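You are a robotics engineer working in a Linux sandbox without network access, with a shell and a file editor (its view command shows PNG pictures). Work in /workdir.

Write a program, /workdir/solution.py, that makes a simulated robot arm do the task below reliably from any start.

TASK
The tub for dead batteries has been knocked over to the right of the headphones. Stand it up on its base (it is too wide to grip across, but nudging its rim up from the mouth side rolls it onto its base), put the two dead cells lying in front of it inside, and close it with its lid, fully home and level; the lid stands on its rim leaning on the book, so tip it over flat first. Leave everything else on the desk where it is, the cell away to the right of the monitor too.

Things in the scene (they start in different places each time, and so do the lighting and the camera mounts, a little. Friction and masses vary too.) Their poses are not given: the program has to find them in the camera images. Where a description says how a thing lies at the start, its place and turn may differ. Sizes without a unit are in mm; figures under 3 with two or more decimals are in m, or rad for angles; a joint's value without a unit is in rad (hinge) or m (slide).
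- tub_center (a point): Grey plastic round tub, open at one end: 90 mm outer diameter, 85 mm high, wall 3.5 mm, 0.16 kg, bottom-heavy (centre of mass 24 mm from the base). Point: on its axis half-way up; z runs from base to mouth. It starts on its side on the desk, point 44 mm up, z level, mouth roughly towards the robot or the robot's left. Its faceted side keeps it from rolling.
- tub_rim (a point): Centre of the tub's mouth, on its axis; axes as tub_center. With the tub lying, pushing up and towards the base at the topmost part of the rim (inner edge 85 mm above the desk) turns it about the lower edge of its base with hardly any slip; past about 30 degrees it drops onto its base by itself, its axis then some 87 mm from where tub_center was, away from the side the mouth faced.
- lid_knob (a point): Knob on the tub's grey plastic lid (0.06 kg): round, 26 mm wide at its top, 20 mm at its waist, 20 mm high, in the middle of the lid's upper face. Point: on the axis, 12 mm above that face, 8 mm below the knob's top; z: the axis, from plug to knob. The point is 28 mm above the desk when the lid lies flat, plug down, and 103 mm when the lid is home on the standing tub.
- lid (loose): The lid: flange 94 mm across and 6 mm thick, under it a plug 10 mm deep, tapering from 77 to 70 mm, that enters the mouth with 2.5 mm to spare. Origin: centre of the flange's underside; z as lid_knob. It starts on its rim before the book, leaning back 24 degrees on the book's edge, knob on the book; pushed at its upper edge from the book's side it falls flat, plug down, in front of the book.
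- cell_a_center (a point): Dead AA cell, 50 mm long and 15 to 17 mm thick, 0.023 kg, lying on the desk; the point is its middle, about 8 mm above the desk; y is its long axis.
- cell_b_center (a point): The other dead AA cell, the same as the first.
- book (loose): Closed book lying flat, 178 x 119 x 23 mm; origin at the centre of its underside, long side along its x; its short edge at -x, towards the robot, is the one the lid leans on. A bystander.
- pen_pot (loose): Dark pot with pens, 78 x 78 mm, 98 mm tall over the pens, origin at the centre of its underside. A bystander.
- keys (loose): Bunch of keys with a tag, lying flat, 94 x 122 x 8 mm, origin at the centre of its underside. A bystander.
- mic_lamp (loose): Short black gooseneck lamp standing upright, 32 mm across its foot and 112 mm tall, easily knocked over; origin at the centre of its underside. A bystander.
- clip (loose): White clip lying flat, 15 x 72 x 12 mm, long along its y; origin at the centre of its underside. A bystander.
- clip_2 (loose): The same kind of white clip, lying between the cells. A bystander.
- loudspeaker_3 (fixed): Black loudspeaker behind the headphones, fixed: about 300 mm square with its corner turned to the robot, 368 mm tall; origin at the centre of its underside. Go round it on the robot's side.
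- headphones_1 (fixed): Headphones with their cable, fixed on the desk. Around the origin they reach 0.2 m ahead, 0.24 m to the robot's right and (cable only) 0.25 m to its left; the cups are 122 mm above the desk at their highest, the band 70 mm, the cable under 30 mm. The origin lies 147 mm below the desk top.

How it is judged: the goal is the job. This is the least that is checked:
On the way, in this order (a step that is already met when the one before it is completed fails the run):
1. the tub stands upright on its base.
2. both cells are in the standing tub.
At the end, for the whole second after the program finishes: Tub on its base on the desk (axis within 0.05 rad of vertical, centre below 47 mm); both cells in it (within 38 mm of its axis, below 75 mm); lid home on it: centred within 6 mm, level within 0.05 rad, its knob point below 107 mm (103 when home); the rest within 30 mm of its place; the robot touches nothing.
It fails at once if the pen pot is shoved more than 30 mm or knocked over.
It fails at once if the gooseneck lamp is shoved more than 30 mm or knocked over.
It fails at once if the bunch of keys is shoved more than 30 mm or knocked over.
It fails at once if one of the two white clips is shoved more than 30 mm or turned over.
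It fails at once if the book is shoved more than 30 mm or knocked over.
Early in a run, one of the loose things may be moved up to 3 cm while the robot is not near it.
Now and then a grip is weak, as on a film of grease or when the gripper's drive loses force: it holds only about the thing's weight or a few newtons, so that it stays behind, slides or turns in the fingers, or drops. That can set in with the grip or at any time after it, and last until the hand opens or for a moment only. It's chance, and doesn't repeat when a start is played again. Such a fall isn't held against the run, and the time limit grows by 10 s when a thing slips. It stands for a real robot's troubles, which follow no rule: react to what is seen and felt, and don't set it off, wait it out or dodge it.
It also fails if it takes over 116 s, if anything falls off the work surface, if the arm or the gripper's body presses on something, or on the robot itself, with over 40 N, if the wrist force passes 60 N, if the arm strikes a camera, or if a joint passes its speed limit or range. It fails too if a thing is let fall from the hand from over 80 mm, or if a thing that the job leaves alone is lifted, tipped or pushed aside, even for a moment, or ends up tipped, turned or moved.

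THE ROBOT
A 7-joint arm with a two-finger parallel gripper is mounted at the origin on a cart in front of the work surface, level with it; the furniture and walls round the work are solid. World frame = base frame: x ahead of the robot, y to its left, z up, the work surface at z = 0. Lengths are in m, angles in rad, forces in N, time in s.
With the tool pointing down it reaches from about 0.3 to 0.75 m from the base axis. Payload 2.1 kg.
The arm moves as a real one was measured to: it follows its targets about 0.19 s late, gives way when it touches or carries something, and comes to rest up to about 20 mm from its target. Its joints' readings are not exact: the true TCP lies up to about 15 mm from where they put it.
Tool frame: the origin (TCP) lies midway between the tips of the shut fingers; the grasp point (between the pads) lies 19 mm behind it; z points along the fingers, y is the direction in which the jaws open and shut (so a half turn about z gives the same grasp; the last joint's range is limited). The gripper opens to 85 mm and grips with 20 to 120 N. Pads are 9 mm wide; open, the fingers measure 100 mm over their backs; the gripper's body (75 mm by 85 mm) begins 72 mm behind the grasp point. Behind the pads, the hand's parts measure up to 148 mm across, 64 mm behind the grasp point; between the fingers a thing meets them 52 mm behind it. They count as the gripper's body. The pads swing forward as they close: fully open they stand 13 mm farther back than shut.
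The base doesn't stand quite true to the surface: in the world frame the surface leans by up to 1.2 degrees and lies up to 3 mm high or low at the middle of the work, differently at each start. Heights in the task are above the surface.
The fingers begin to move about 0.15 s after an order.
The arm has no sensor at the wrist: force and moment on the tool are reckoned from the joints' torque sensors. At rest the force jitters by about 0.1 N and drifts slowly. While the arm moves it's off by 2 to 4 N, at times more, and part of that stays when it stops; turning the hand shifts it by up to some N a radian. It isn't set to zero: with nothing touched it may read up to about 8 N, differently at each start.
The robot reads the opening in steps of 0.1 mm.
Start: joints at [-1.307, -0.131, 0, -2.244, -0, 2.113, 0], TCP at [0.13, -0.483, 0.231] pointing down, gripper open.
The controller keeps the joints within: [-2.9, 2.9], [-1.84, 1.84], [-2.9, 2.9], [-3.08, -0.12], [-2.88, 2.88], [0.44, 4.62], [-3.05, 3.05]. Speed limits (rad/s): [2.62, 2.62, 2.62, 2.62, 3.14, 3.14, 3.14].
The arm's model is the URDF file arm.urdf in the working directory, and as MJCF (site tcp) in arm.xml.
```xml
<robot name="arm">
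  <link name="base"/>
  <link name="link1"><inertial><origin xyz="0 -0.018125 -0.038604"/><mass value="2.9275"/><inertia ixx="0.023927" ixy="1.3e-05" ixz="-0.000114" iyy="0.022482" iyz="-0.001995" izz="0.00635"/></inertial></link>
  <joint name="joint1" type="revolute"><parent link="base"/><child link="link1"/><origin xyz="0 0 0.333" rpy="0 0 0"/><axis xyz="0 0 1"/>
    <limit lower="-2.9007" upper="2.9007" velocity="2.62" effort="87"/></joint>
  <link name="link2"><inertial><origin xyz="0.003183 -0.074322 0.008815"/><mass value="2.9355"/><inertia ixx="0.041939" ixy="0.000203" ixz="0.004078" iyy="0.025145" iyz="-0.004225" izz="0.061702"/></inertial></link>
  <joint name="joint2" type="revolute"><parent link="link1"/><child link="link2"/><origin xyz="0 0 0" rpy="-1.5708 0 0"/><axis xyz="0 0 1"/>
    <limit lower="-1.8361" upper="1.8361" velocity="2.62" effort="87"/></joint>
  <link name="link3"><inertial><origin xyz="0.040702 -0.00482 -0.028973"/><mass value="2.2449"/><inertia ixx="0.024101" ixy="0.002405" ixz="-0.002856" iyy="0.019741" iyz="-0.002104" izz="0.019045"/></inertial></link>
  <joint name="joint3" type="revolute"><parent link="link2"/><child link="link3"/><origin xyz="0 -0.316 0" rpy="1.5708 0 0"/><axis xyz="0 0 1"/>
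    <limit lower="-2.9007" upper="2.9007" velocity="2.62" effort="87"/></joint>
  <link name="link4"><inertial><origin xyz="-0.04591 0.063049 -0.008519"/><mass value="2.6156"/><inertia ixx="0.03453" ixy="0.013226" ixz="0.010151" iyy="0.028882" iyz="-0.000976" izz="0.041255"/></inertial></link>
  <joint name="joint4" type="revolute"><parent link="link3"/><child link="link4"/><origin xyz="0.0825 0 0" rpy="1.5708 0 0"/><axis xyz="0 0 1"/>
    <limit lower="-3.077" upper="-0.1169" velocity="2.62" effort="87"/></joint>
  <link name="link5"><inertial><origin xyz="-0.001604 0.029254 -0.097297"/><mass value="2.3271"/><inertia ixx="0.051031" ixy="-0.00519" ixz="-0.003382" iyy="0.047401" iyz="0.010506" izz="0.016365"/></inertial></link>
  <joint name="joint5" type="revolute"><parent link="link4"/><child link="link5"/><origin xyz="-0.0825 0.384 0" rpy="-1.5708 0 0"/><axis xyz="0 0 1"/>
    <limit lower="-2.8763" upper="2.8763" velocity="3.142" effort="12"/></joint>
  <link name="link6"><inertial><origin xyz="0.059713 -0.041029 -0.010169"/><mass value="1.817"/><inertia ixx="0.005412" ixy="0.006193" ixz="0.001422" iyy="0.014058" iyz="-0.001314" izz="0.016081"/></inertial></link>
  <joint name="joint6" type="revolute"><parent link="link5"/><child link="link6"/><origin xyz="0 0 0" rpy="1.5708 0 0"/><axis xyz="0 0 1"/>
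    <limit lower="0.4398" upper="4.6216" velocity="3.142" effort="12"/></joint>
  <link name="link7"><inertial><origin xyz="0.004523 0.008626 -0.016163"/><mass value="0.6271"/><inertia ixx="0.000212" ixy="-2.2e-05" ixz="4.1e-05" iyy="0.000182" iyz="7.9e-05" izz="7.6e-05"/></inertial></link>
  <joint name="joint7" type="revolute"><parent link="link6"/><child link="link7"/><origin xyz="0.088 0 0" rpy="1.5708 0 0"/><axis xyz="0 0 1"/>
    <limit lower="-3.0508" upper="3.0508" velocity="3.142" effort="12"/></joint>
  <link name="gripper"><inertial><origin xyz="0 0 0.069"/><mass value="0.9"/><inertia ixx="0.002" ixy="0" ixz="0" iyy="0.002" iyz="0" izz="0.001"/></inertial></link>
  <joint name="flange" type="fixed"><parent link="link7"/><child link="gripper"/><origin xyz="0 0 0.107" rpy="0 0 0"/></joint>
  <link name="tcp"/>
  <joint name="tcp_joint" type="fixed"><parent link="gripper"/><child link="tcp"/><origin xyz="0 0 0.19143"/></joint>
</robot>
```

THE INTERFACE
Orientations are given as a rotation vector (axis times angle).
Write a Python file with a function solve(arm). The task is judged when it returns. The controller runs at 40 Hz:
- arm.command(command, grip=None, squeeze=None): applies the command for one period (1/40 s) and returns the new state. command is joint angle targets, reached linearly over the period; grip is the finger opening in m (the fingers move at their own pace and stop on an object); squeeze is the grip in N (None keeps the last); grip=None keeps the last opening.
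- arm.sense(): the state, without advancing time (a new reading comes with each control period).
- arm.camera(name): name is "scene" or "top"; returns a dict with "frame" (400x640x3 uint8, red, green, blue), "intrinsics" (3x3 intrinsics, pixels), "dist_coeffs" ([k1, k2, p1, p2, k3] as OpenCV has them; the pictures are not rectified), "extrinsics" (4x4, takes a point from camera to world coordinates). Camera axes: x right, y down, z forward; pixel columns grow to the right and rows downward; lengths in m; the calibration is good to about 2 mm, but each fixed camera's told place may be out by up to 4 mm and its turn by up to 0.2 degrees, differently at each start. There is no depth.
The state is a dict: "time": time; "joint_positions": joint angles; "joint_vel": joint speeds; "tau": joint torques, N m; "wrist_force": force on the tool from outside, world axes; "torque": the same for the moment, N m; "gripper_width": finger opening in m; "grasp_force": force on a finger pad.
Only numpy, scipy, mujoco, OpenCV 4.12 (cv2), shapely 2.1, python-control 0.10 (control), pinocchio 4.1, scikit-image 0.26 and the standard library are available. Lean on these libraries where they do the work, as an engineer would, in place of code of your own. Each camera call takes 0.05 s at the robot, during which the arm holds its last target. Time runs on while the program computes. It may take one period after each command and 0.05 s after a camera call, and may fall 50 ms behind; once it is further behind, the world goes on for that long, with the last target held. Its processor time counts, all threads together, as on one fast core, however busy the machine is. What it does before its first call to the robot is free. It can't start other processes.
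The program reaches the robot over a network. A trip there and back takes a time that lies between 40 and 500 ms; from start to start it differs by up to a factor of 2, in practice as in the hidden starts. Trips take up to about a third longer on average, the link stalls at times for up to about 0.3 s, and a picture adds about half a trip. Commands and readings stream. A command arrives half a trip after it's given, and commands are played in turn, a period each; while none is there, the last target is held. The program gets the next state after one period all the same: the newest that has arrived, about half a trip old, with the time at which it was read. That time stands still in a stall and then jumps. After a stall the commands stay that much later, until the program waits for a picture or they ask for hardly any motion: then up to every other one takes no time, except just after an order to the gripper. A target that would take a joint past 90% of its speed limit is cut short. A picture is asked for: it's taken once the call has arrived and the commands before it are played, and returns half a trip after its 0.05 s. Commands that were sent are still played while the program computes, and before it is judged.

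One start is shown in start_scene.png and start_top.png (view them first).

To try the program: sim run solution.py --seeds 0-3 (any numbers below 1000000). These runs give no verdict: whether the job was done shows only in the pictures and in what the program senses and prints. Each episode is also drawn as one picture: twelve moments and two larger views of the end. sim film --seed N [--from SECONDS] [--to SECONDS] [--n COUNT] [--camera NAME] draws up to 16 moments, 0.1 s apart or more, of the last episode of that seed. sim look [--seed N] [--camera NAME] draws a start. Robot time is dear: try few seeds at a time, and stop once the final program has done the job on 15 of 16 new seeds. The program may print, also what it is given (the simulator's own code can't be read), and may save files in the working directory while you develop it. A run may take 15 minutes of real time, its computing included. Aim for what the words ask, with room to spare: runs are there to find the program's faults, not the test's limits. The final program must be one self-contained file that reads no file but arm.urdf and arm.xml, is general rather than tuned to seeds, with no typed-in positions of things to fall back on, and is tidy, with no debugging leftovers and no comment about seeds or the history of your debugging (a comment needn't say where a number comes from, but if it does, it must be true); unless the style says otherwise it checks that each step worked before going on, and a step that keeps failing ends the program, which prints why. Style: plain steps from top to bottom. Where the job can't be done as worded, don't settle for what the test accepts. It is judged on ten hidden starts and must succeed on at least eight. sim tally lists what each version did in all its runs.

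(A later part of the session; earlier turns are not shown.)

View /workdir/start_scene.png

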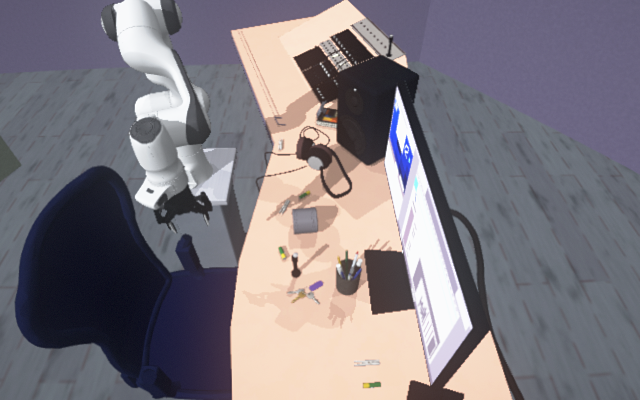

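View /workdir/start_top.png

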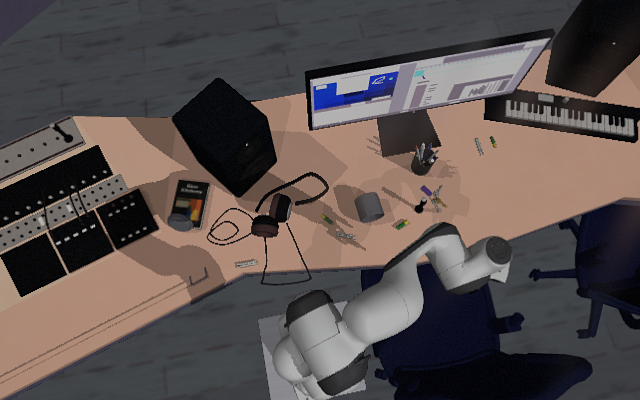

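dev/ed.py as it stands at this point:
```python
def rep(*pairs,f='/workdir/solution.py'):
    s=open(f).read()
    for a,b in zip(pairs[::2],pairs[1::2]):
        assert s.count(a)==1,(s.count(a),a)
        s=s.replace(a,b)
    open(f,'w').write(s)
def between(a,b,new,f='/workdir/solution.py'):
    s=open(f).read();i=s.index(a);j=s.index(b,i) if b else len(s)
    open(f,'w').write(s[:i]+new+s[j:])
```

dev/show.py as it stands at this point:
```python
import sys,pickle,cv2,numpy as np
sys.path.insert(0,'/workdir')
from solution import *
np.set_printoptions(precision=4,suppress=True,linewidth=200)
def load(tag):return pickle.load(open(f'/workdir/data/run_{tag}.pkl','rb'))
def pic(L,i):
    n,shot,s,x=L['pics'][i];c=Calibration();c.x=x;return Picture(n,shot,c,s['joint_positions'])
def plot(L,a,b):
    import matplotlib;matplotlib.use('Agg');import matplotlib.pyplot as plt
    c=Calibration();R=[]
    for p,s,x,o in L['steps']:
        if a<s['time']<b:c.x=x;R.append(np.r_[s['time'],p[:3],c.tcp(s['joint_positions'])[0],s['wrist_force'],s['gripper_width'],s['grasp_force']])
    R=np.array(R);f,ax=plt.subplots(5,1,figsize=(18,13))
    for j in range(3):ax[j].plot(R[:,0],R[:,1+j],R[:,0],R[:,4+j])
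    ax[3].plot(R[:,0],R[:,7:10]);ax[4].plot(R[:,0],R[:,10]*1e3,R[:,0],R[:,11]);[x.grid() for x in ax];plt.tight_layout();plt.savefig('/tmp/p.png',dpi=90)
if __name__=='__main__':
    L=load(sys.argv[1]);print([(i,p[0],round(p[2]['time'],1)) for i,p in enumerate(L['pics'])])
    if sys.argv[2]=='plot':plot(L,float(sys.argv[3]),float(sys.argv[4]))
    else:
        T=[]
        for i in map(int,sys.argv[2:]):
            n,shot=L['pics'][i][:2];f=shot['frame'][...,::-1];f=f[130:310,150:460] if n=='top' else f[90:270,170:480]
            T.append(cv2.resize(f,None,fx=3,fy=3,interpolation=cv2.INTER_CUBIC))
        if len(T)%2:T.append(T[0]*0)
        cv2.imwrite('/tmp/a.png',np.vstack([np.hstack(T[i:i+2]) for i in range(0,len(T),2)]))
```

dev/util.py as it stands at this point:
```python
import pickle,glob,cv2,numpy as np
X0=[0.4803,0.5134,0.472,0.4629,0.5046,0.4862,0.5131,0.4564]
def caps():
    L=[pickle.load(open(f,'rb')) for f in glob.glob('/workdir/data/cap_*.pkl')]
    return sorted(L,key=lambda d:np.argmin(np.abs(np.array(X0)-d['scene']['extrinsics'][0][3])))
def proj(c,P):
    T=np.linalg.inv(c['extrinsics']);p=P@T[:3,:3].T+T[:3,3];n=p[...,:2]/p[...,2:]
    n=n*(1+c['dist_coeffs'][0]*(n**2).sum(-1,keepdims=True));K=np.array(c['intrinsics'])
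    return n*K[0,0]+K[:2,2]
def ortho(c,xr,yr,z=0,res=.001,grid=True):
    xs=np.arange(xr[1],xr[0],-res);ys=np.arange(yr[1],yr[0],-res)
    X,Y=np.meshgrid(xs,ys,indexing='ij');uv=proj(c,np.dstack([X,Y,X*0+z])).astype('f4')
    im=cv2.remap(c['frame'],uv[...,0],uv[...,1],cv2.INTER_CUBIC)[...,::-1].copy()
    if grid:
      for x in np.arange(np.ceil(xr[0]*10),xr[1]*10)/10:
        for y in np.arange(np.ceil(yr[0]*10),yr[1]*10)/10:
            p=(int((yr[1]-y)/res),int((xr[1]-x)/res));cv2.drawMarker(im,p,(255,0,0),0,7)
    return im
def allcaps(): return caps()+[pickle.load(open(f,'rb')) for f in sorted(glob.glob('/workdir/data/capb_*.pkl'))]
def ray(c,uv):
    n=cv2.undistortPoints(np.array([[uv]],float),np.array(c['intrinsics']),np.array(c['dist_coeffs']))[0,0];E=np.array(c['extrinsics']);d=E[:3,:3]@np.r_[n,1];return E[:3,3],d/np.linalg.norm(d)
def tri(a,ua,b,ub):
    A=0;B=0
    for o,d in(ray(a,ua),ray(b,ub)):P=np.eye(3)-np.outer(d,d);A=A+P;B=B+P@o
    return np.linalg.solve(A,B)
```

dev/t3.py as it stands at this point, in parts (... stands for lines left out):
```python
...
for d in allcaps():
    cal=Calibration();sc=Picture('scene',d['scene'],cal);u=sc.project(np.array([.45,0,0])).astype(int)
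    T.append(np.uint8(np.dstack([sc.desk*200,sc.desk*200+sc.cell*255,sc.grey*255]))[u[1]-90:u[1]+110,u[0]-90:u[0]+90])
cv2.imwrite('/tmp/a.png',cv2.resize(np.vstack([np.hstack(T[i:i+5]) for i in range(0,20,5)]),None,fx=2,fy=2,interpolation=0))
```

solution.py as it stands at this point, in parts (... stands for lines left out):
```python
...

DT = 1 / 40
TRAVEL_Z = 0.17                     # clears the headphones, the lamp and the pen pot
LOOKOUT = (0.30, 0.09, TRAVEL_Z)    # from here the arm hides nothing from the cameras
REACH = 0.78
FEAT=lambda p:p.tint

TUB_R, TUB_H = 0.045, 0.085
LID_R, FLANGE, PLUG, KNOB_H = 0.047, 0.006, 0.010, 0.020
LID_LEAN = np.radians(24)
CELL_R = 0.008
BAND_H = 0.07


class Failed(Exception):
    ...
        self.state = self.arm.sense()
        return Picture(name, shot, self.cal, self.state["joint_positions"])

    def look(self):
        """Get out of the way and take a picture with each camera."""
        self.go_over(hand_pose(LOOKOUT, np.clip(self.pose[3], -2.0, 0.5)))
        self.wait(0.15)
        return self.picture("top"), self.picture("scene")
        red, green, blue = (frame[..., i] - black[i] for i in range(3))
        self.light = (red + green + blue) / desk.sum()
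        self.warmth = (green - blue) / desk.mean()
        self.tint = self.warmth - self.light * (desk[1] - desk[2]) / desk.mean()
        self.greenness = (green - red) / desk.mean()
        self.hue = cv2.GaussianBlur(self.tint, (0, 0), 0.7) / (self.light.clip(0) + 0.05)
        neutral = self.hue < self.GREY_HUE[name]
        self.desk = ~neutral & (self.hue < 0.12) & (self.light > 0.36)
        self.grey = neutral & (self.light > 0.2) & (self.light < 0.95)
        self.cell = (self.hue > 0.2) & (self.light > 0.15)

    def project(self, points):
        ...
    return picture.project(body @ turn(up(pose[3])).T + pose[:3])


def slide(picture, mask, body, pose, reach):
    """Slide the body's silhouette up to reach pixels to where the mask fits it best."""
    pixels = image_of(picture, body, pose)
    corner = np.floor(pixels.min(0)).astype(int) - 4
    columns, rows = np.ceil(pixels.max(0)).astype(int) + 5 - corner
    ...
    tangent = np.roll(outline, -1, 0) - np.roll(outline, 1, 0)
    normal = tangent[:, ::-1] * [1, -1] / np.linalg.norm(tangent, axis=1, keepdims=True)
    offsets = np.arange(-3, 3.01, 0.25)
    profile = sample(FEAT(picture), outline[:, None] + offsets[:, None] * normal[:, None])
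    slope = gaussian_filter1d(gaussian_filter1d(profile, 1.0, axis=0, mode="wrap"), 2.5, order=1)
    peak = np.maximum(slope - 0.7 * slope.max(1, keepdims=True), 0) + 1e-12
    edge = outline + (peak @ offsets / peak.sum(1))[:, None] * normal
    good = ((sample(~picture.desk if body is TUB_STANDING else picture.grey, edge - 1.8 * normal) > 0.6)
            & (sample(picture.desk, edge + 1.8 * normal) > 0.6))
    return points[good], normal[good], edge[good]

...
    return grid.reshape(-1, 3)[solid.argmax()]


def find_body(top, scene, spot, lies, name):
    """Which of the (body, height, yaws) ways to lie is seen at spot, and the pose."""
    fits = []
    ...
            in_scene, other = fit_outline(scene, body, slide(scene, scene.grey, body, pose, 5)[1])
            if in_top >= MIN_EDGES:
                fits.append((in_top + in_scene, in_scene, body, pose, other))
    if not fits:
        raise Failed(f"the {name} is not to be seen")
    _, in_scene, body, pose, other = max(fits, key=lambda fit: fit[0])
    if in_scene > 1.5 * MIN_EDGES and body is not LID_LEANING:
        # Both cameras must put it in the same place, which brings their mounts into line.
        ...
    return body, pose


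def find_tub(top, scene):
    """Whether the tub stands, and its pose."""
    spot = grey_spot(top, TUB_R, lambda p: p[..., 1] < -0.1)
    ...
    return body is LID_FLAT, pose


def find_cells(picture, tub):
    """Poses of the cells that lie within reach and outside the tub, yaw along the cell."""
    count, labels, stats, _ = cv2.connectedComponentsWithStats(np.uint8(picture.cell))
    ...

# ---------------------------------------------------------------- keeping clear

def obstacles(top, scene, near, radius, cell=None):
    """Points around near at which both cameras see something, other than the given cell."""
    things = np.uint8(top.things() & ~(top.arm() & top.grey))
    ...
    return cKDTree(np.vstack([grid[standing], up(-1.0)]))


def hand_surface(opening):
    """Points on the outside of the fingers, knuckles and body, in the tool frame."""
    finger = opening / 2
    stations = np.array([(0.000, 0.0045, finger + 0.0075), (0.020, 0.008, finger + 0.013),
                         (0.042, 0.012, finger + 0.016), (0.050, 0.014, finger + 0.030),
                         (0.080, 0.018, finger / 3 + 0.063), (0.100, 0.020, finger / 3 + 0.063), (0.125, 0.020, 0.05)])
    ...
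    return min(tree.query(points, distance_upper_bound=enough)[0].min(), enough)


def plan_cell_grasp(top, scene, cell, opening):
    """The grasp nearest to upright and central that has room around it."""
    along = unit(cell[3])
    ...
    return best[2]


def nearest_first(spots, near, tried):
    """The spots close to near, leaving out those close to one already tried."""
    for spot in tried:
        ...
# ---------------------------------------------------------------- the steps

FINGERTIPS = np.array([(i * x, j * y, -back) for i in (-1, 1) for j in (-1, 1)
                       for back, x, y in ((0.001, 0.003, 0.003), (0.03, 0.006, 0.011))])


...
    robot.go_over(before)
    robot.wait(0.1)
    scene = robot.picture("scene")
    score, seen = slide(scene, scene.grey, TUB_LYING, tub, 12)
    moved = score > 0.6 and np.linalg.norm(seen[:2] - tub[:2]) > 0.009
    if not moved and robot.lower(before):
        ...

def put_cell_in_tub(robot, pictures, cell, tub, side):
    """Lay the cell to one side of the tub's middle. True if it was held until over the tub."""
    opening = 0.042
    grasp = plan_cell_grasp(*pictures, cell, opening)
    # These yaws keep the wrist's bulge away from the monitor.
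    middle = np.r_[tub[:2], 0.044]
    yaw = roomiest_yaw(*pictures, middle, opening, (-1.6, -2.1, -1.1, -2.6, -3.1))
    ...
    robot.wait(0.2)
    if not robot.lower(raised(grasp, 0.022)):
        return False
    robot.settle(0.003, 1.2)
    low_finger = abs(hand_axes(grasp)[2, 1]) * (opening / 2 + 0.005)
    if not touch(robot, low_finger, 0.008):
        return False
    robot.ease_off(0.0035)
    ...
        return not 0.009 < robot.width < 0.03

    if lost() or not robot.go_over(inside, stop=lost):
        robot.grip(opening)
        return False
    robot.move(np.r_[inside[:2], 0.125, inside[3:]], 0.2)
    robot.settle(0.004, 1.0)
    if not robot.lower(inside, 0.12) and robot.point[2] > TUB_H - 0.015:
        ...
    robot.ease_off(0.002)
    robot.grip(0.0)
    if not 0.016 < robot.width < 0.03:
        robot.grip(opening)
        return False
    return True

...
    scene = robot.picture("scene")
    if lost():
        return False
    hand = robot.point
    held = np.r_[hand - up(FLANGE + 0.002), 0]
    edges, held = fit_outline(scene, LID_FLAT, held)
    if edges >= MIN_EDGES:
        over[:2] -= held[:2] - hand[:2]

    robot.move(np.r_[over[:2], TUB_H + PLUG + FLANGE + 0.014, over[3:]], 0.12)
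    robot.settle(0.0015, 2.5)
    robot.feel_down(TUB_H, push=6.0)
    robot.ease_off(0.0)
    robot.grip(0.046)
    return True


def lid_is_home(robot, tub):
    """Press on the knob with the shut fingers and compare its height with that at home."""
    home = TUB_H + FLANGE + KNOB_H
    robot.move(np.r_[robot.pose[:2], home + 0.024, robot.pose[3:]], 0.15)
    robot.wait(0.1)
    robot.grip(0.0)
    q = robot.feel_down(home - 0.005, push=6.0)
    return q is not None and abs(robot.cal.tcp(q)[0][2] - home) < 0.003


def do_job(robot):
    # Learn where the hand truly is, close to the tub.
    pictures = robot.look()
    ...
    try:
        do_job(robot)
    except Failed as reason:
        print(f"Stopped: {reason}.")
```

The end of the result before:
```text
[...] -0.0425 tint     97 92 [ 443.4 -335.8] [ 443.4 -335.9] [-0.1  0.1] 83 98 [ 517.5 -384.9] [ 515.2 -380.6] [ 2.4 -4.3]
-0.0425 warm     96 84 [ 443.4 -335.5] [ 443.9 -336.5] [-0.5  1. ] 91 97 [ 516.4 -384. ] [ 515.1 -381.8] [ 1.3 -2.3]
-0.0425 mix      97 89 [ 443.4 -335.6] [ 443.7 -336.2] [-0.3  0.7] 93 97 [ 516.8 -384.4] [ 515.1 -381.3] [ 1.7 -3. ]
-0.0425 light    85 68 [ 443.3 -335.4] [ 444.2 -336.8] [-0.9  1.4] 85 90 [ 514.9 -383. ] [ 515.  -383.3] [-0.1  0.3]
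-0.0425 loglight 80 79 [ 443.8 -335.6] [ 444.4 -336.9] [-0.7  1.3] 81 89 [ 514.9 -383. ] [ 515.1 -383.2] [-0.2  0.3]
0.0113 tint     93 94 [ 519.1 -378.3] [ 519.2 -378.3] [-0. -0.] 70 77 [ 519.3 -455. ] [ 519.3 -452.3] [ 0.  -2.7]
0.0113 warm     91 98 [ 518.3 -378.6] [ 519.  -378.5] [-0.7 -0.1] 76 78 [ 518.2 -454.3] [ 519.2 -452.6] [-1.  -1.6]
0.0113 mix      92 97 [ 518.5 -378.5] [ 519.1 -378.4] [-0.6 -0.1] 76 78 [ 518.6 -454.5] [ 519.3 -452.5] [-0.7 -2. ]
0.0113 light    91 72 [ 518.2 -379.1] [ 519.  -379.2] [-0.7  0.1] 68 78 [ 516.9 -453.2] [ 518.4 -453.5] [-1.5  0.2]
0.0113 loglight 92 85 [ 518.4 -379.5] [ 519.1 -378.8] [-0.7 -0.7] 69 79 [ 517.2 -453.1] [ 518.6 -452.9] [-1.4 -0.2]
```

```bash
cd /workdir/dev; python - <<'E'
from ed import *
rep('FEAT=lambda p:p.tint\n','','FEAT(picture)','picture.warmth',
'''    good = ((sample(~picture.desk if body is TUB_STANDING else picture.grey, edge - 1.8 * normal) > 0.6)
''','''    good = ((sample(mask_for(picture, body), edge - 1.8 * normal) > 0.6)
''',
'''        self.tint = self.warmth - self.light * (desk[1] - desk[2]) / desk.mean()
        self.greenness = (green - red) / desk.mean()
        self.hue = cv2.GaussianBlur(self.tint, (0, 0), 0.7) / (self.light.clip(0) + 0.05)
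        neutral = self.hue < self.GREY_HUE[name]
        self.desk = ~neutral & (self.hue < 0.12) & (self.light > 0.36)
''','''        self.greenness = (green - red) / desk.mean()
        tint = self.warmth - self.light * (desk[1] - desk[2]) / desk.mean()
        hue = cv2.GaussianBlur(tint, (0, 0), 0.7) / (self.light.clip(0) + 0.05)
        neutral = hue < self.GREY_HUE[name]
        self.desk = ~neutral & (hue < 0.12) & (self.light > 0.36)
''','(self.hue > 0.2)','(hue > 0.2)',
'''def slide(picture, mask, body, pose, reach):
    """Slide the body's silhouette up to reach pixels to where the mask fits it best."""
''','''def mask_for(picture, body):
    """The pixels that may belong to the body; the standing tub's walls can look black."""
    return ~picture.desk if body is TUB_STANDING else picture.grey


def slide(picture, body, pose, reach, mask=None):
    """Slide the body's silhouette up to reach pixels to where it fits best: score and pose."""
    mask = mask_for(picture, body) if mask is None else mask
''','slide(scene, scene.grey, TUB_LYING','slide(scene, TUB_LYING',
'''LOOKOUT = (0.30, 0.09, TRAVEL_Z)    # from here the arm hides nothing from the cameras
''','''LOOKOUT = (0.30, 0.09, TRAVEL_Z)    # from here the arm hides neither end of the desk
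SIDE_LOOKOUT = (0.22, -0.38, TRAVEL_Z)      # and from here not its middle
''','REACH = 0.78\n','REACH = 0.78\n','def look(self):','def look(self, lookout=LOOKOUT):','hand_pose(LOOKOUT,','hand_pose(lookout,',
'((0.001, 0.003, 0.003)','((0.002, 0.003, 0.003)',
'(0.000, 0.0045, finger + 0.0075), (0.020, 0.008, finger + 0.013)','(0.000, 0.0045, finger + 0.0065), (0.020, 0.008, finger + 0.011)')
between('def find_body','    if not fits:','''def find_body(top, scene, lies, name):
    """Which of the (body, rough place, yaws) ways to lie is seen, and the pose."""
    fits = []
    for body, place, yaws in lies:
        score, pose = max((slide(top, body, np.r_[place, yaw], 11) for yaw in np.radians(yaws)),
                          key=lambda fit: fit[0])
        if score > 0.5:
            in_top, pose = fit_outline(top, body, pose, turning=len(yaws) > 1)
            in_scene, other = fit_outline(scene, body, slide(scene, body, pose, 5)[1])
            if in_top >= MIN_EDGES:
                fits.append((in_top + in_scene, in_scene, body, pose, other))
''')
rep('''    if not fits:
        raise Failed(f"the {name} is not to be seen")
''','''    if not fits:
        return None, None
''','def find_body(top, scene, lies, name):\n    """Which of the (body, rough place, yaws) ways to lie is seen, and the pose."""','def find_body(top, scene, lies):\n    """Which of the (body, rough place, yaws) ways to lie is seen, if any, and the pose."""')
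between('def find_tub','def find_cells','''def find_tub(top, scene, lying_near=None, standing_near=None):
    """Whether the tub stands, and its pose. With no hint it is sought right of the headphones."""
    if lying_near is None:
        lying_near = standing_near = grey_spot(top, TUB_R, lambda p: p[..., 1] < -0.1)
    lies = [(TUB_LYING, np.r_[lying_near[:2], 0.044], range(70, 211, 10)),
            (TUB_STANDING, np.r_[standing_near[:2], TUB_H / 2], [0])]
    body, pose = find_body(top, scene, lies)
    if body is None:
        raise Failed("the tub is not to be seen")
    return body is TUB_STANDING, pose


def find_lid(top, scene, tub):
    """Whether the lid lies flat, on the tub or on the desk, and its pose (None if unseen)."""
    mouth = np.r_[tub[:2], TUB_H + 0.003, 0]
    face = np.percentile(sample(top.light, image_of(top, 0.6 * LID_FLAT, mouth)), 70)
    score, pose = slide(top, LID_FLAT, mouth, 8, top.grey & (np.abs(top.light / face - 1) < 0.2))
    if score > 0.6:
        return True, fit_outline(top, LID_FLAT, pose)[1]
    spot = grey_spot(top, 0.03, lambda p: np.linalg.norm(p - tub[:3], axis=-1) > 0.085)
    lies = [(LID_FLAT, np.r_[spot[:2], PLUG], [0]),
            (LID_LEANING, np.r_[spot[:2], LID_LEANING_Z], range(-40, 31, 10))]
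    body, pose = find_body(top, scene, lies)
    return body is LID_FLAT, pose


''')
between('def obstacles','def hand_surface','''def height_limits(top):
    """For each pixel of the top picture, how tall the thing seen there can be (0 on the desk)."""
    things = np.uint8(top.things() & ~(top.arm() & top.grey))
    thick = cv2.dilate(cv2.erode(np.uint8(~top.desk), disc(4)), disc(6))
    dark = np.uint8((top.light < 0.3) & ~top.cell)
    # Thin dark shapes are the lamp or, if long, the headphones' band and cable.
    thin = dark & ~thick
    _, labels, stats, _ = cv2.connectedComponentsWithStats(thin)
    band = thin & (np.hypot(stats[:, 2], stats[:, 3]) > 35)[labels]
    lamp = cv2.dilate(cv2.erode(thin & ~band, disc(1)), disc(7))
    return things * np.select([thick | lamp > 0, cv2.dilate(band, disc(2)) > 0],
                              [TRAVEL_Z, BAND_H], FLAT_H).astype(np.float32)


def obstacles(top, scene, near, radius, cell=None):
    """Points around near at which both cameras see something, other than the given cell."""
    limits = height_limits(top)
    if cell is not None:
        ends = top.project(cell[:3] + np.outer([-0.022, 0.022], unit(cell[3])))
        cv2.line(limits, *np.int32(ends * 16), 0, thickness=8, shift=4)
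    across = np.arange(-radius, radius, 0.004)
    grid = np.stack(np.meshgrid(near[0] + across, near[1] + across,
                                np.arange(0.004, 0.125, 0.008)), axis=-1)
    columns, rows = np.moveaxis(np.rint(top.project(grid)).astype(int), -1, 0)
    filled = grid[..., 2] < limits[rows, columns]
    points = grid[filled]
    # The white clips hardly show in the scene picture, so low points rest on the top one.
    filled[filled] = ((sample(scene.desk & (scene.light > 0.5), scene.project(points)) < 0.5)
                      | (points[:, 2] < FLAT_H))
    pieces = label(filled, np.ones((3, 3, 3)))[0]
    grounded = filled & np.isin(pieces, pieces[:, :, 0])
    return cKDTree(np.vstack([grid[grounded], up(-1.0)]))


''')
rep('BAND_H = 0.07\n','BAND_H, FLAT_H = 0.07, 0.014        # the headphones\' band; clips, keys and cells\n')
between('def plan_cell_grasp','def nearest_first','''def plan_cell_grasp(top, scene, cell):
    """The pose and opening nearest to upright, central and wide that have room around them."""
    along, tree = unit(cell[3]), obstacles(top, scene, cell, 0.12, cell)
    yaw = wrap(cell[3], -1.2, np.pi)
    twists = {0.042: (0, -0.25, 0.25, -0.5, 0.5), 0.034: (0, -0.25, 0.25), 0.028: (0,)}
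    surfaces = {opening: hand_surface(opening) for opening in twists}
    options = [(0.3 * (0.042 - opening) + 0.25 * abs(shift) + 0.012 * abs(twist)
                + 0.02 * abs(pitch) + 0.03 * abs(roll), opening, shift, twist, pitch, roll)
               for opening in twists for twist in twists[opening] for shift in (0, -0.01, 0.01)
               for pitch in (0, -0.3, 0.3) for roll in (0, -0.1, 0.1, -0.2, 0.2)]
    best_worth, best_room, best, enough = -1.0, 0.0, None, 0.015
    for cost, opening, shift, twist, pitch, roll in sorted(options):
        if enough - cost <= best_worth:
            break
        tilt = roll * along + pitch * unit(cell[3] + np.pi / 2)
        pose = hand_pose(cell[:3] + shift * along - up(0.005), yaw + twist, tilt)
        room = clearance(tree, surfaces[opening], pose, enough)
        if room > 0.003 and room - cost > best_worth:
            best_worth, best_room, best = room - cost, room, (pose, opening)
    if best is None:
        raise Failed("there is no room for the fingers around a cell")
    return best


''')
rep('best_worth, best_room, best, enough = -1.0, 0.0, None, 0.015','best_worth, best, enough = -1.0, None, 0.015','best_worth, best_room, best = room - cost, room, (pose, opening)','best_worth, best = room - cost, (pose, opening)',
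'''    opening = 0.042
    grasp = plan_cell_grasp(*pictures, cell, opening)
''','''    grasp, opening = plan_cell_grasp(*pictures, cell)
''','''    robot.settle(0.003, 1.2)
    low_finger = abs(hand_axes(grasp)[2, 1]) * (opening / 2 + 0.005)
''','''    robot.settle(opening / 14, 2.0)
    low_finger = abs(hand_axes(grasp)[2, 1]) * (opening / 2 + 0.005) - 0.001
''','''        robot.grip(opening)
        return False
    robot.move(np.r_[inside''','''        over_tub = np.linalg.norm(robot.point[:2] - tub[:2]) < TUB_R
        robot.grip(opening)
        return over_tub
    robot.move(np.r_[inside''')
between('    hand = robot.point\n','def lid_is_home','''    hand = robot.point
    edges, held = fit_outline(scene, LID_FLAT, np.r_[hand - up(FLANGE + 0.001), 0])
    if edges >= MIN_EDGES:
        over[:2] -= np.clip(held[:2] - hand[:2], [-0.01, -0.0035], [0.01, 0.0035])
    edges, seen = fit_outline(scene, TUB_STANDING, slide(scene, TUB_STANDING, tub, 2)[1])

    seated = TUB_H + FLANGE
    for aside in (0.0, 0.005, -0.005):
        robot.move(hand_pose([over[0], over[1] + aside, seated + PLUG + 0.012], over[3]), 0.12)
        robot.settle(0.0015, 2.5)
        robot.feel_down(seated - 0.005, push=6.0)
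        if lost() or robot.point[2] < seated + 0.0045:
            break
        robot.ease_off(0.004)
    robot.ease_off(0.0)
    robot.grip(0.046)
    return True


''')
rep("    edges, seen = fit_outline(scene, TUB_STANDING, slide(scene, TUB_STANDING, tub, 2)[1])\n","",'def lid_is_home(robot, tub):','def lid_is_home(robot):')
between('def do_job','def solve','''def look_again(robot, tub):
    """New pictures, and the pose in them of the tub, which must still stand."""
    pictures = robot.look()
    standing, tub = find_tub(*pictures, tub, tub)
    if not standing:
        raise Failed("the tub has fallen over")
    return pictures, tub


def search_cells(robot, pictures, tub):
    """The cells left on the desk and the pictures they are in, looking behind the arm if need be."""
    cells = find_cells(pictures[0], tub) or find_cells(pictures[1], tub)
    if not cells:
        pictures = robot.look(SIDE_LOOKOUT)
        cells = find_cells(pictures[0], tub)
    if not cells:
        raise Failed("a cell is not to be seen within reach")
    return pictures, cells


def search_lid(robot, pictures, tub):
    """As find_lid, with the pictures that it is in, looking behind the arm if need be."""
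    flat, lid = find_lid(*pictures, tub)
    if lid is None:
        pictures = robot.look(SIDE_LOOKOUT)
        flat, lid = find_lid(*pictures, tub)
    if lid is None:
        raise Failed("the lid is not to be seen")
    return pictures, flat, lid


def do_job(robot):
    # Learn where the hand truly is, close to the tub.
    pictures = robot.look()
    standing, tub = find_tub(*pictures)
    calibrate_by_sight(robot, pictures, tub)
    calibrate_by_touch(robot, pictures, tub)
    standing, tub = find_tub(*pictures)

    # Stand the tub up.
    for _ in tries(4, "the tub would not stand up"):
        roll_tub_upright(robot, tub)
        pictures = robot.look()
        standing, tub = find_tub(*pictures, tub, tub[:3] - 0.087 * unit(tub[3]))
        if standing:
            break

    # Put both cells in.
    delivered = 0
    for _ in tries(6, "the cells could not be put in the tub"):
        pictures, cells = search_cells(robot, pictures, tub)
        delivered += put_cell_in_tub(robot, pictures, cells[0], tub, 1 if delivered else -1)
        pictures, tub = look_again(robot, tub)
        if delivered >= 2 and not find_cells(pictures[0], tub):
            break

    # Learn where the hand truly is at the other end of the desk, and tip the lid over flat.
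    pictures, flat, lid = search_lid(robot, pictures, tub)
    calibrate_by_sight(robot, pictures, lid[:3] - 0.06 * unit(lid[3]))
    for _ in tries(4, "the lid would not fall flat"):
        pictures, flat, lid = search_lid(robot, pictures, tub)
        if flat:
            break
        tip_lid_over(robot, lid)
        pictures, tub = look_again(robot, tub)

    # Close the tub and draw back.
    for _ in tries(4, "the lid could not be put home on the tub"):
        if pick_up_lid(robot, pictures, lid) and put_lid_on_tub(robot, tub) and lid_is_home(robot):
            break
        pictures, tub = look_again(robot, tub)
        pictures, flat, lid = search_lid(robot, pictures, tub)
        if not flat:
            raise Failed("the lid has not landed flat")
    robot.rise()
    robot.wait(0.4)


''')
rep('''        print(f"Stopped: {reason}.")
''','''        print(f"Stopped: {reason}.")
    else:
        print("Done: the tub stands, with both cells in it and the lid home.")
''')
E
cat > t6.py <<'E'
from show import *
import solution as S,glob,sys,time
_sl=S.slide;last=[0]
def sl(p,b,pose,r,mask=None):
    o=_sl(p,b,pose,r,mask)
    if mask is not None:last[0]=o[0]
    return o
S.slide=sl
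for f in sorted(glob.glob('/workdir/data/run_*.pkl')):
  tag=f[18:-4]
  if sys.argv[1:] and tag not in sys.argv:continue
  L=load(tag);tub=None;st=False
  for i in[i for i,p in enumerate(L['pics']) if p[0]=='top']:
    t,s=pic(L,i),pic(L,i+1);s.cal=t.cal
    st,tub=find_tub(t,s) if tub is None else find_tub(t,s,tub,tub if st else tub[:3]-.087*unit(tub[3]))
    fl,lid=find_lid(t,s,tub);cells=find_cells(t,tub);print(tag,i,st,tub,fl,lid,'ontub %.2f'%last[0],len(cells),len(find_cells(s,tub)))
    if st:
      for c in cells:
        t0=time.process_time();p,o=plan_cell_grasp(t,s,c);print('      ',(p-np.r_[c[:3],0,0,0])[:2],round(wrap(p[3]-c[3],0,np.pi),2),p[4:],o,round(clearance(obstacles(t,s,c,.12,c),hand_surface(o),p,.05),4),round(time.process_time()-t0,2))
E
python t6.py
cat > t7.py <<'E'
from util import allcaps
from show import *
for i,d in enumerate(allcaps()):
    cal=Calibration();q=d['s']['joint_positions'];t,s=Picture('top',d['top'],cal,q),Picture('scene',d['scene'],cal,q)
    st,tub=find_tub(t,s);fl,lid=find_lid(t,s,tub);o=[]
    for c in find_cells(t,tub):
        try:p,op=plan_cell_grasp(t,s,c);o+=[np.r_[np.linalg.norm((p[:2]-c[:2])),wrap(p[3]-c[3],0,np.pi),np.linalg.norm(p[4:]),op,clearance(obstacles(t,s,c,.12,c),hand_surface(op),p,.05)].round(3)]
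        except Failed:o+=['NOROOM']
    H=height_limits(t);print(i,st,tub[[0,1,3]].round(3),fl,lid[[0,1,3]].round(3),*o);plan_touch(t,s,tub,[]);plan_showing(s,tub,[]);plan_showing(s,lid[:3]-.06*unit(lid[3]),[])
    u=t.project(np.array([.45,-.2,0])).astype(int);globals().setdefault('T',[]).append(cv2.applyColorMap(np.uint8(H[u[1]-70:u[1]+60,u[0]-90:u[0]+100]*1500),cv2.COLORMAP_TURBO))
cv2.imwrite('/tmp/a.png',cv2.resize(np.vstack([np.hstack(T[i:i+5]) for i in range(0,20,5)]),None,fx=2,fy=2,interpolation=0))
E
python t7.py
```

View /tmp/a.png

```text
-0.0114 0 False [ 0.4889 -0.2857  0.044   2.707 ] True [ 0.4841 -0.2828  0.088   0.    ] ontub 0.69 2 2
-0.0114 4 False [ 0.4987 -0.2763  0.044   2.7138] True [ 0.493  -0.2734  0.088   0.    ] ontub 0.70 2 2
-0.0114 7 True [ 0.5924 -0.3317  0.0425  0.    ] False [ 0.4854  0.3816  0.0454 -0.2978] ontub 0.37 2 2
       [0. 0.] 0.0 [0. 0.] 0.042 0.0319 0.03
       [0. 0.] 0.0 [-0.  0.] 0.042 0.05 0.02
-0.0114 9 True [ 0.592  -0.3309  0.0425  0.    ] False [ 0.4819  0.3809  0.0454 -0.2689] ontub 0.27 1 1
       [0. 0.] 0.0 [-0.  0.] 0.042 0.05 0.02
-0.0114 11 True [ 0.5918 -0.331   0.0425  0.    ] False [ 0.4846  0.3794  0.0454 -0.2662] ontub 0.18 0 0
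-0.0114 14 True [ 0.592  -0.3331  0.0425  0.    ] True [0.4088 0.397  0.01   0.    ] ontub 0.20 0 0
-0.0114 16 True [ 0.5916 -0.3325  0.0425  0.    ] True [0.4086 0.3955 0.01   0.    ] ontub 0.18 0 0
-0.0114 18 True [ 0.5916 -0.3324  0.0425  0.    ] True [0.4094 0.3949 0.01   0.    ] ontub 0.20 0 0
-0.0114 20 True [ 0.5916 -0.3324  0.0425  0.    ] True [0.4099 0.3942 0.01   0.    ] ontub 0.19 0 0
-0.0310 0 False [ 0.4901 -0.3758  0.044   2.0437] True [ 0.4772 -0.3694  0.088   0.    ] ontub 0.64 2 2
-0.0310 4 True [ 0.5286 -0.4544  0.0425  0.    ] False [ 0.5462  0.3815  0.0454 -0.1891] ontub 0.38 2 2
       [0. 0.] 0.0 [0. 0.] 0.042 0.0148 0.03
       [0. 0.] 0.0 [-0.  0.] 0.042 0.0128 0.02
-0.0310 6 True [ 0.5286 -0.4542  0.0425  0.    ] False [ 0.5467  0.3825  0.0454 -0.2149] ontub 0.37 1 1
       [0. 0.] 0.0 [-0.  0.] 0.034 0.0165 0.02
-0.0425 0 False [ 0.4437 -0.3358  0.044   2.5882] True [ 0.4392 -0.3331  0.088   0.    ] ontub 0.68 2 2
-0.0425 4 False [ 0.4235 -0.3359  0.044   2.5867] True [ 0.4192 -0.3327  0.088   0.    ] ontub 0.68 2 2
-0.0425 7 True [ 0.515  -0.3836  0.0425  0.    ] False [ 0.5086  0.3611  0.0454 -0.3061] ontub 0.43 2 2
       [0. 0.] 0.0 [-0.  0.] 0.042 0.02 0.03
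       [0. 0.] 0.0 [0. 0.] 0.042 0.0371 0.02
-0.0425 9 True [ 0.5156 -0.3839  0.0425  0.    ] False [ 0.5115  0.361   0.0454 -0.2955] ontub 0.31 1 1
       [0. 0.] 0.0 [0. 0.] 0.042 0.0371 0.02
-0.0425 11 True [ 0.516  -0.383   0.0425  0.    ] False [ 0.5085  0.361   0.0454 -0.2813] ontub 0.28 0 0
-0.0425 14 True [ 0.5188 -0.3791  0.0425  0.    ] True [0.4386 0.3872 0.01   0.    ] ontub 0.29 0 0
-0.0425 17 True [ 0.521  -0.3791  0.0425  0.    ] True [ 0.5179 -0.3772  0.088   0.    ] ontub 0.85 0 0
0.0113 0 False [ 0.5187 -0.3786  0.044   1.7609] True [ 0.5053 -0.3731  0.088   0.    ] ontub 0.64 2 2
0.0113 4 False [ 0.5123 -0.3665  0.044   1.7644] True [ 0.499  -0.3588  0.088   0.    ] ontub 0.65 2 2
0.0113 7 True [ 0.5211 -0.4575  0.0425  0.    ] True [0.5409 0.3726 0.01   0.    ] ontub 0.35 2 2
       [0. 0.] 0.0 [-0.  0.] 0.042 0.0415 0.02
       [0. 0.] 0.0 [0. 0.] 0.042 0.0357 0.03
0.0175 0 False [ 0.4047 -0.2257  0.044   3.2044] True [ 0.395  -0.2195  0.088   0.    ] ontub 0.67 2 2
0.0175 4 False [ 0.3948 -0.2487  0.044   3.2009] True [ 0.385  -0.2419  0.088   0.    ] ontub 0.66 2 2
0.0175 7 True [ 0.502  -0.2488  0.0425  0.    ] False [ 0.4627  0.37    0.0454 -0.2626] ontub 0.29 2 2
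       [0. 0.] 0.0 [0. 0.] 0.042 0.05 0.02
       [0. 0.] -0.0 [0. 0.] 0.042 0.0398 0.03
0.0175 9 True [ 0.5021 -0.2498  0.0425  0.    ] False [ 0.4638  0.3691  0.0454 -0.2343] ontub 0.08 1 1
       [0. 0.] 0.0 [0. 0.] 0.042 0.0389 0.03
0.0175 11 True [ 0.502  -0.2498  0.0425  0.    ] False [ 0.4632  0.3695  0.0454 -0.2437] ontub 0.15 0 0
0.0175 14 True [ 0.5044 -0.2505  0.0425  0.    ] True [0.3902 0.3927 0.01   0.    ] ontub 0.14 0 0
0.0175 16 True [ 0.5042 -0.2502  0.0425  0.    ] True [0.3907 0.3903 0.01   0.    ] ontub 0.15 0 0
0.0175 18 True [ 0.5042 -0.2502  0.0425  0.    ] True [0.3897 0.388  0.01   0.    ] ontub 0.15 0 0
0.0175 20 True [ 0.5042 -0.2502  0.0425  0.    ] True [0.3907 0.385  0.01   0.    ] ontub 0.14 0 0
0 False [ 0.489 -0.286  2.712] True [ 0.483 -0.283  0.   ] [0.    0.    0.    0.042 0.025] [0.    0.    0.    0.042 0.014]
1 False [ 0.405 -0.226  3.206] True [ 0.395 -0.219  0.   ] [0.    0.    0.    0.042 0.037] [0.    0.    0.    0.042 0.04 ]
2 False [ 0.49  -0.376  2.042] True [ 0.477 -0.368  0.   ] [0.    0.    0.    0.042 0.016] [0.    0.    0.    0.042 0.029]
3 False [ 0.444 -0.336  2.587] True [ 0.439 -0.333  0.   ] [0.    0.    0.    0.042 0.02 ] [0.01  0.    0.    0.042 0.02 ]
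4 False [ 0.519 -0.379  1.759] True [ 0.505 -0.374  0.   ] [0.    0.    0.    0.042 0.041] [0.    0.    0.    0.042 0.036]
5 False [ 0.596 -0.267  2.453] True [ 0.588 -0.268  0.   ] [0.    0.    0.    0.042 0.027] [0.    0.    0.    0.042 0.049]
6 False [ 0.46  -0.374  2.27 ] True [ 0.454 -0.373  0.   ] [ 0.    -0.     0.     0.042  0.033] [ 0.01  -0.25   0.     0.042  0.017]
7 False [ 0.529 -0.354  2.083] True [ 0.518 -0.355  0.   ] [0.    0.    0.2   0.042 0.017] [0.    0.    0.    0.042 0.039]
8 False [ 0.515 -0.302  1.982] False [ 0.505  0.38  -0.395] [0.    0.    0.1   0.042 0.019] [0.    0.    0.    0.042 0.046]
9 False [ 0.469 -0.42   1.891] True [ 0.459 -0.417  0.   ] [ 0.    -0.     0.     0.042  0.035] [0.    0.    0.    0.042 0.026]
10 False [ 0.467 -0.325  2.897] True [ 0.464 -0.319  0.   ] [0.    0.    0.    0.042 0.024] [0.    0.    0.    0.042 0.033]
11 False [ 0.514 -0.264  2.174] False [ 0.52   0.38  -0.236] [ 0.01  -0.     0.2    0.042  0.012] [0.    0.    0.    0.042 0.046]
12 False [ 0.46  -0.206  2.258] True [ 0.447 -0.202  0.   ] [0.01  0.5   0.361 0.042 0.015] [0.    0.    0.    0.042 0.016]
13 False [ 0.507 -0.236  2.417] True [ 0.501 -0.237  0.   ] [0.    0.    0.    0.042 0.023] [0.    0.    0.    0.042 0.015]
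14 False [ 0.443 -0.349  2.921] True [ 0.438 -0.342  0.   ] [0.    0.    0.    0.042 0.028] [0.    0.    0.    0.042 0.039]
15 False [ 0.434 -0.371  1.819] False [ 0.435  0.397 -0.26 ] [0.    0.    0.    0.042 0.029] [0.    0.    0.    0.042 0.013]
16 False [ 0.506 -0.234  2.608] True [ 0.5   -0.233  0.   ] [0.    0.    0.    0.042 0.038] [ 0.    -0.25   0.     0.042  0.013]
17 False [ 0.478 -0.24   2.575] True [ 0.47  -0.238  0.   ] [0.    0.    0.    0.042 0.021] [0.    0.    0.2   0.042 0.021]
18 False [ 0.545 -0.297  1.969] True [ 0.529 -0.292  0.   ] [0.    0.5   0.1   0.042 0.014] [0.    0.    0.    0.042 0.022]
19 False [ 0.495 -0.297  2.001] False [ 0.493  0.385 -0.102] [0.    0.    0.    0.042 0.016] [0.    0.    0.    0.042 0.032]
```

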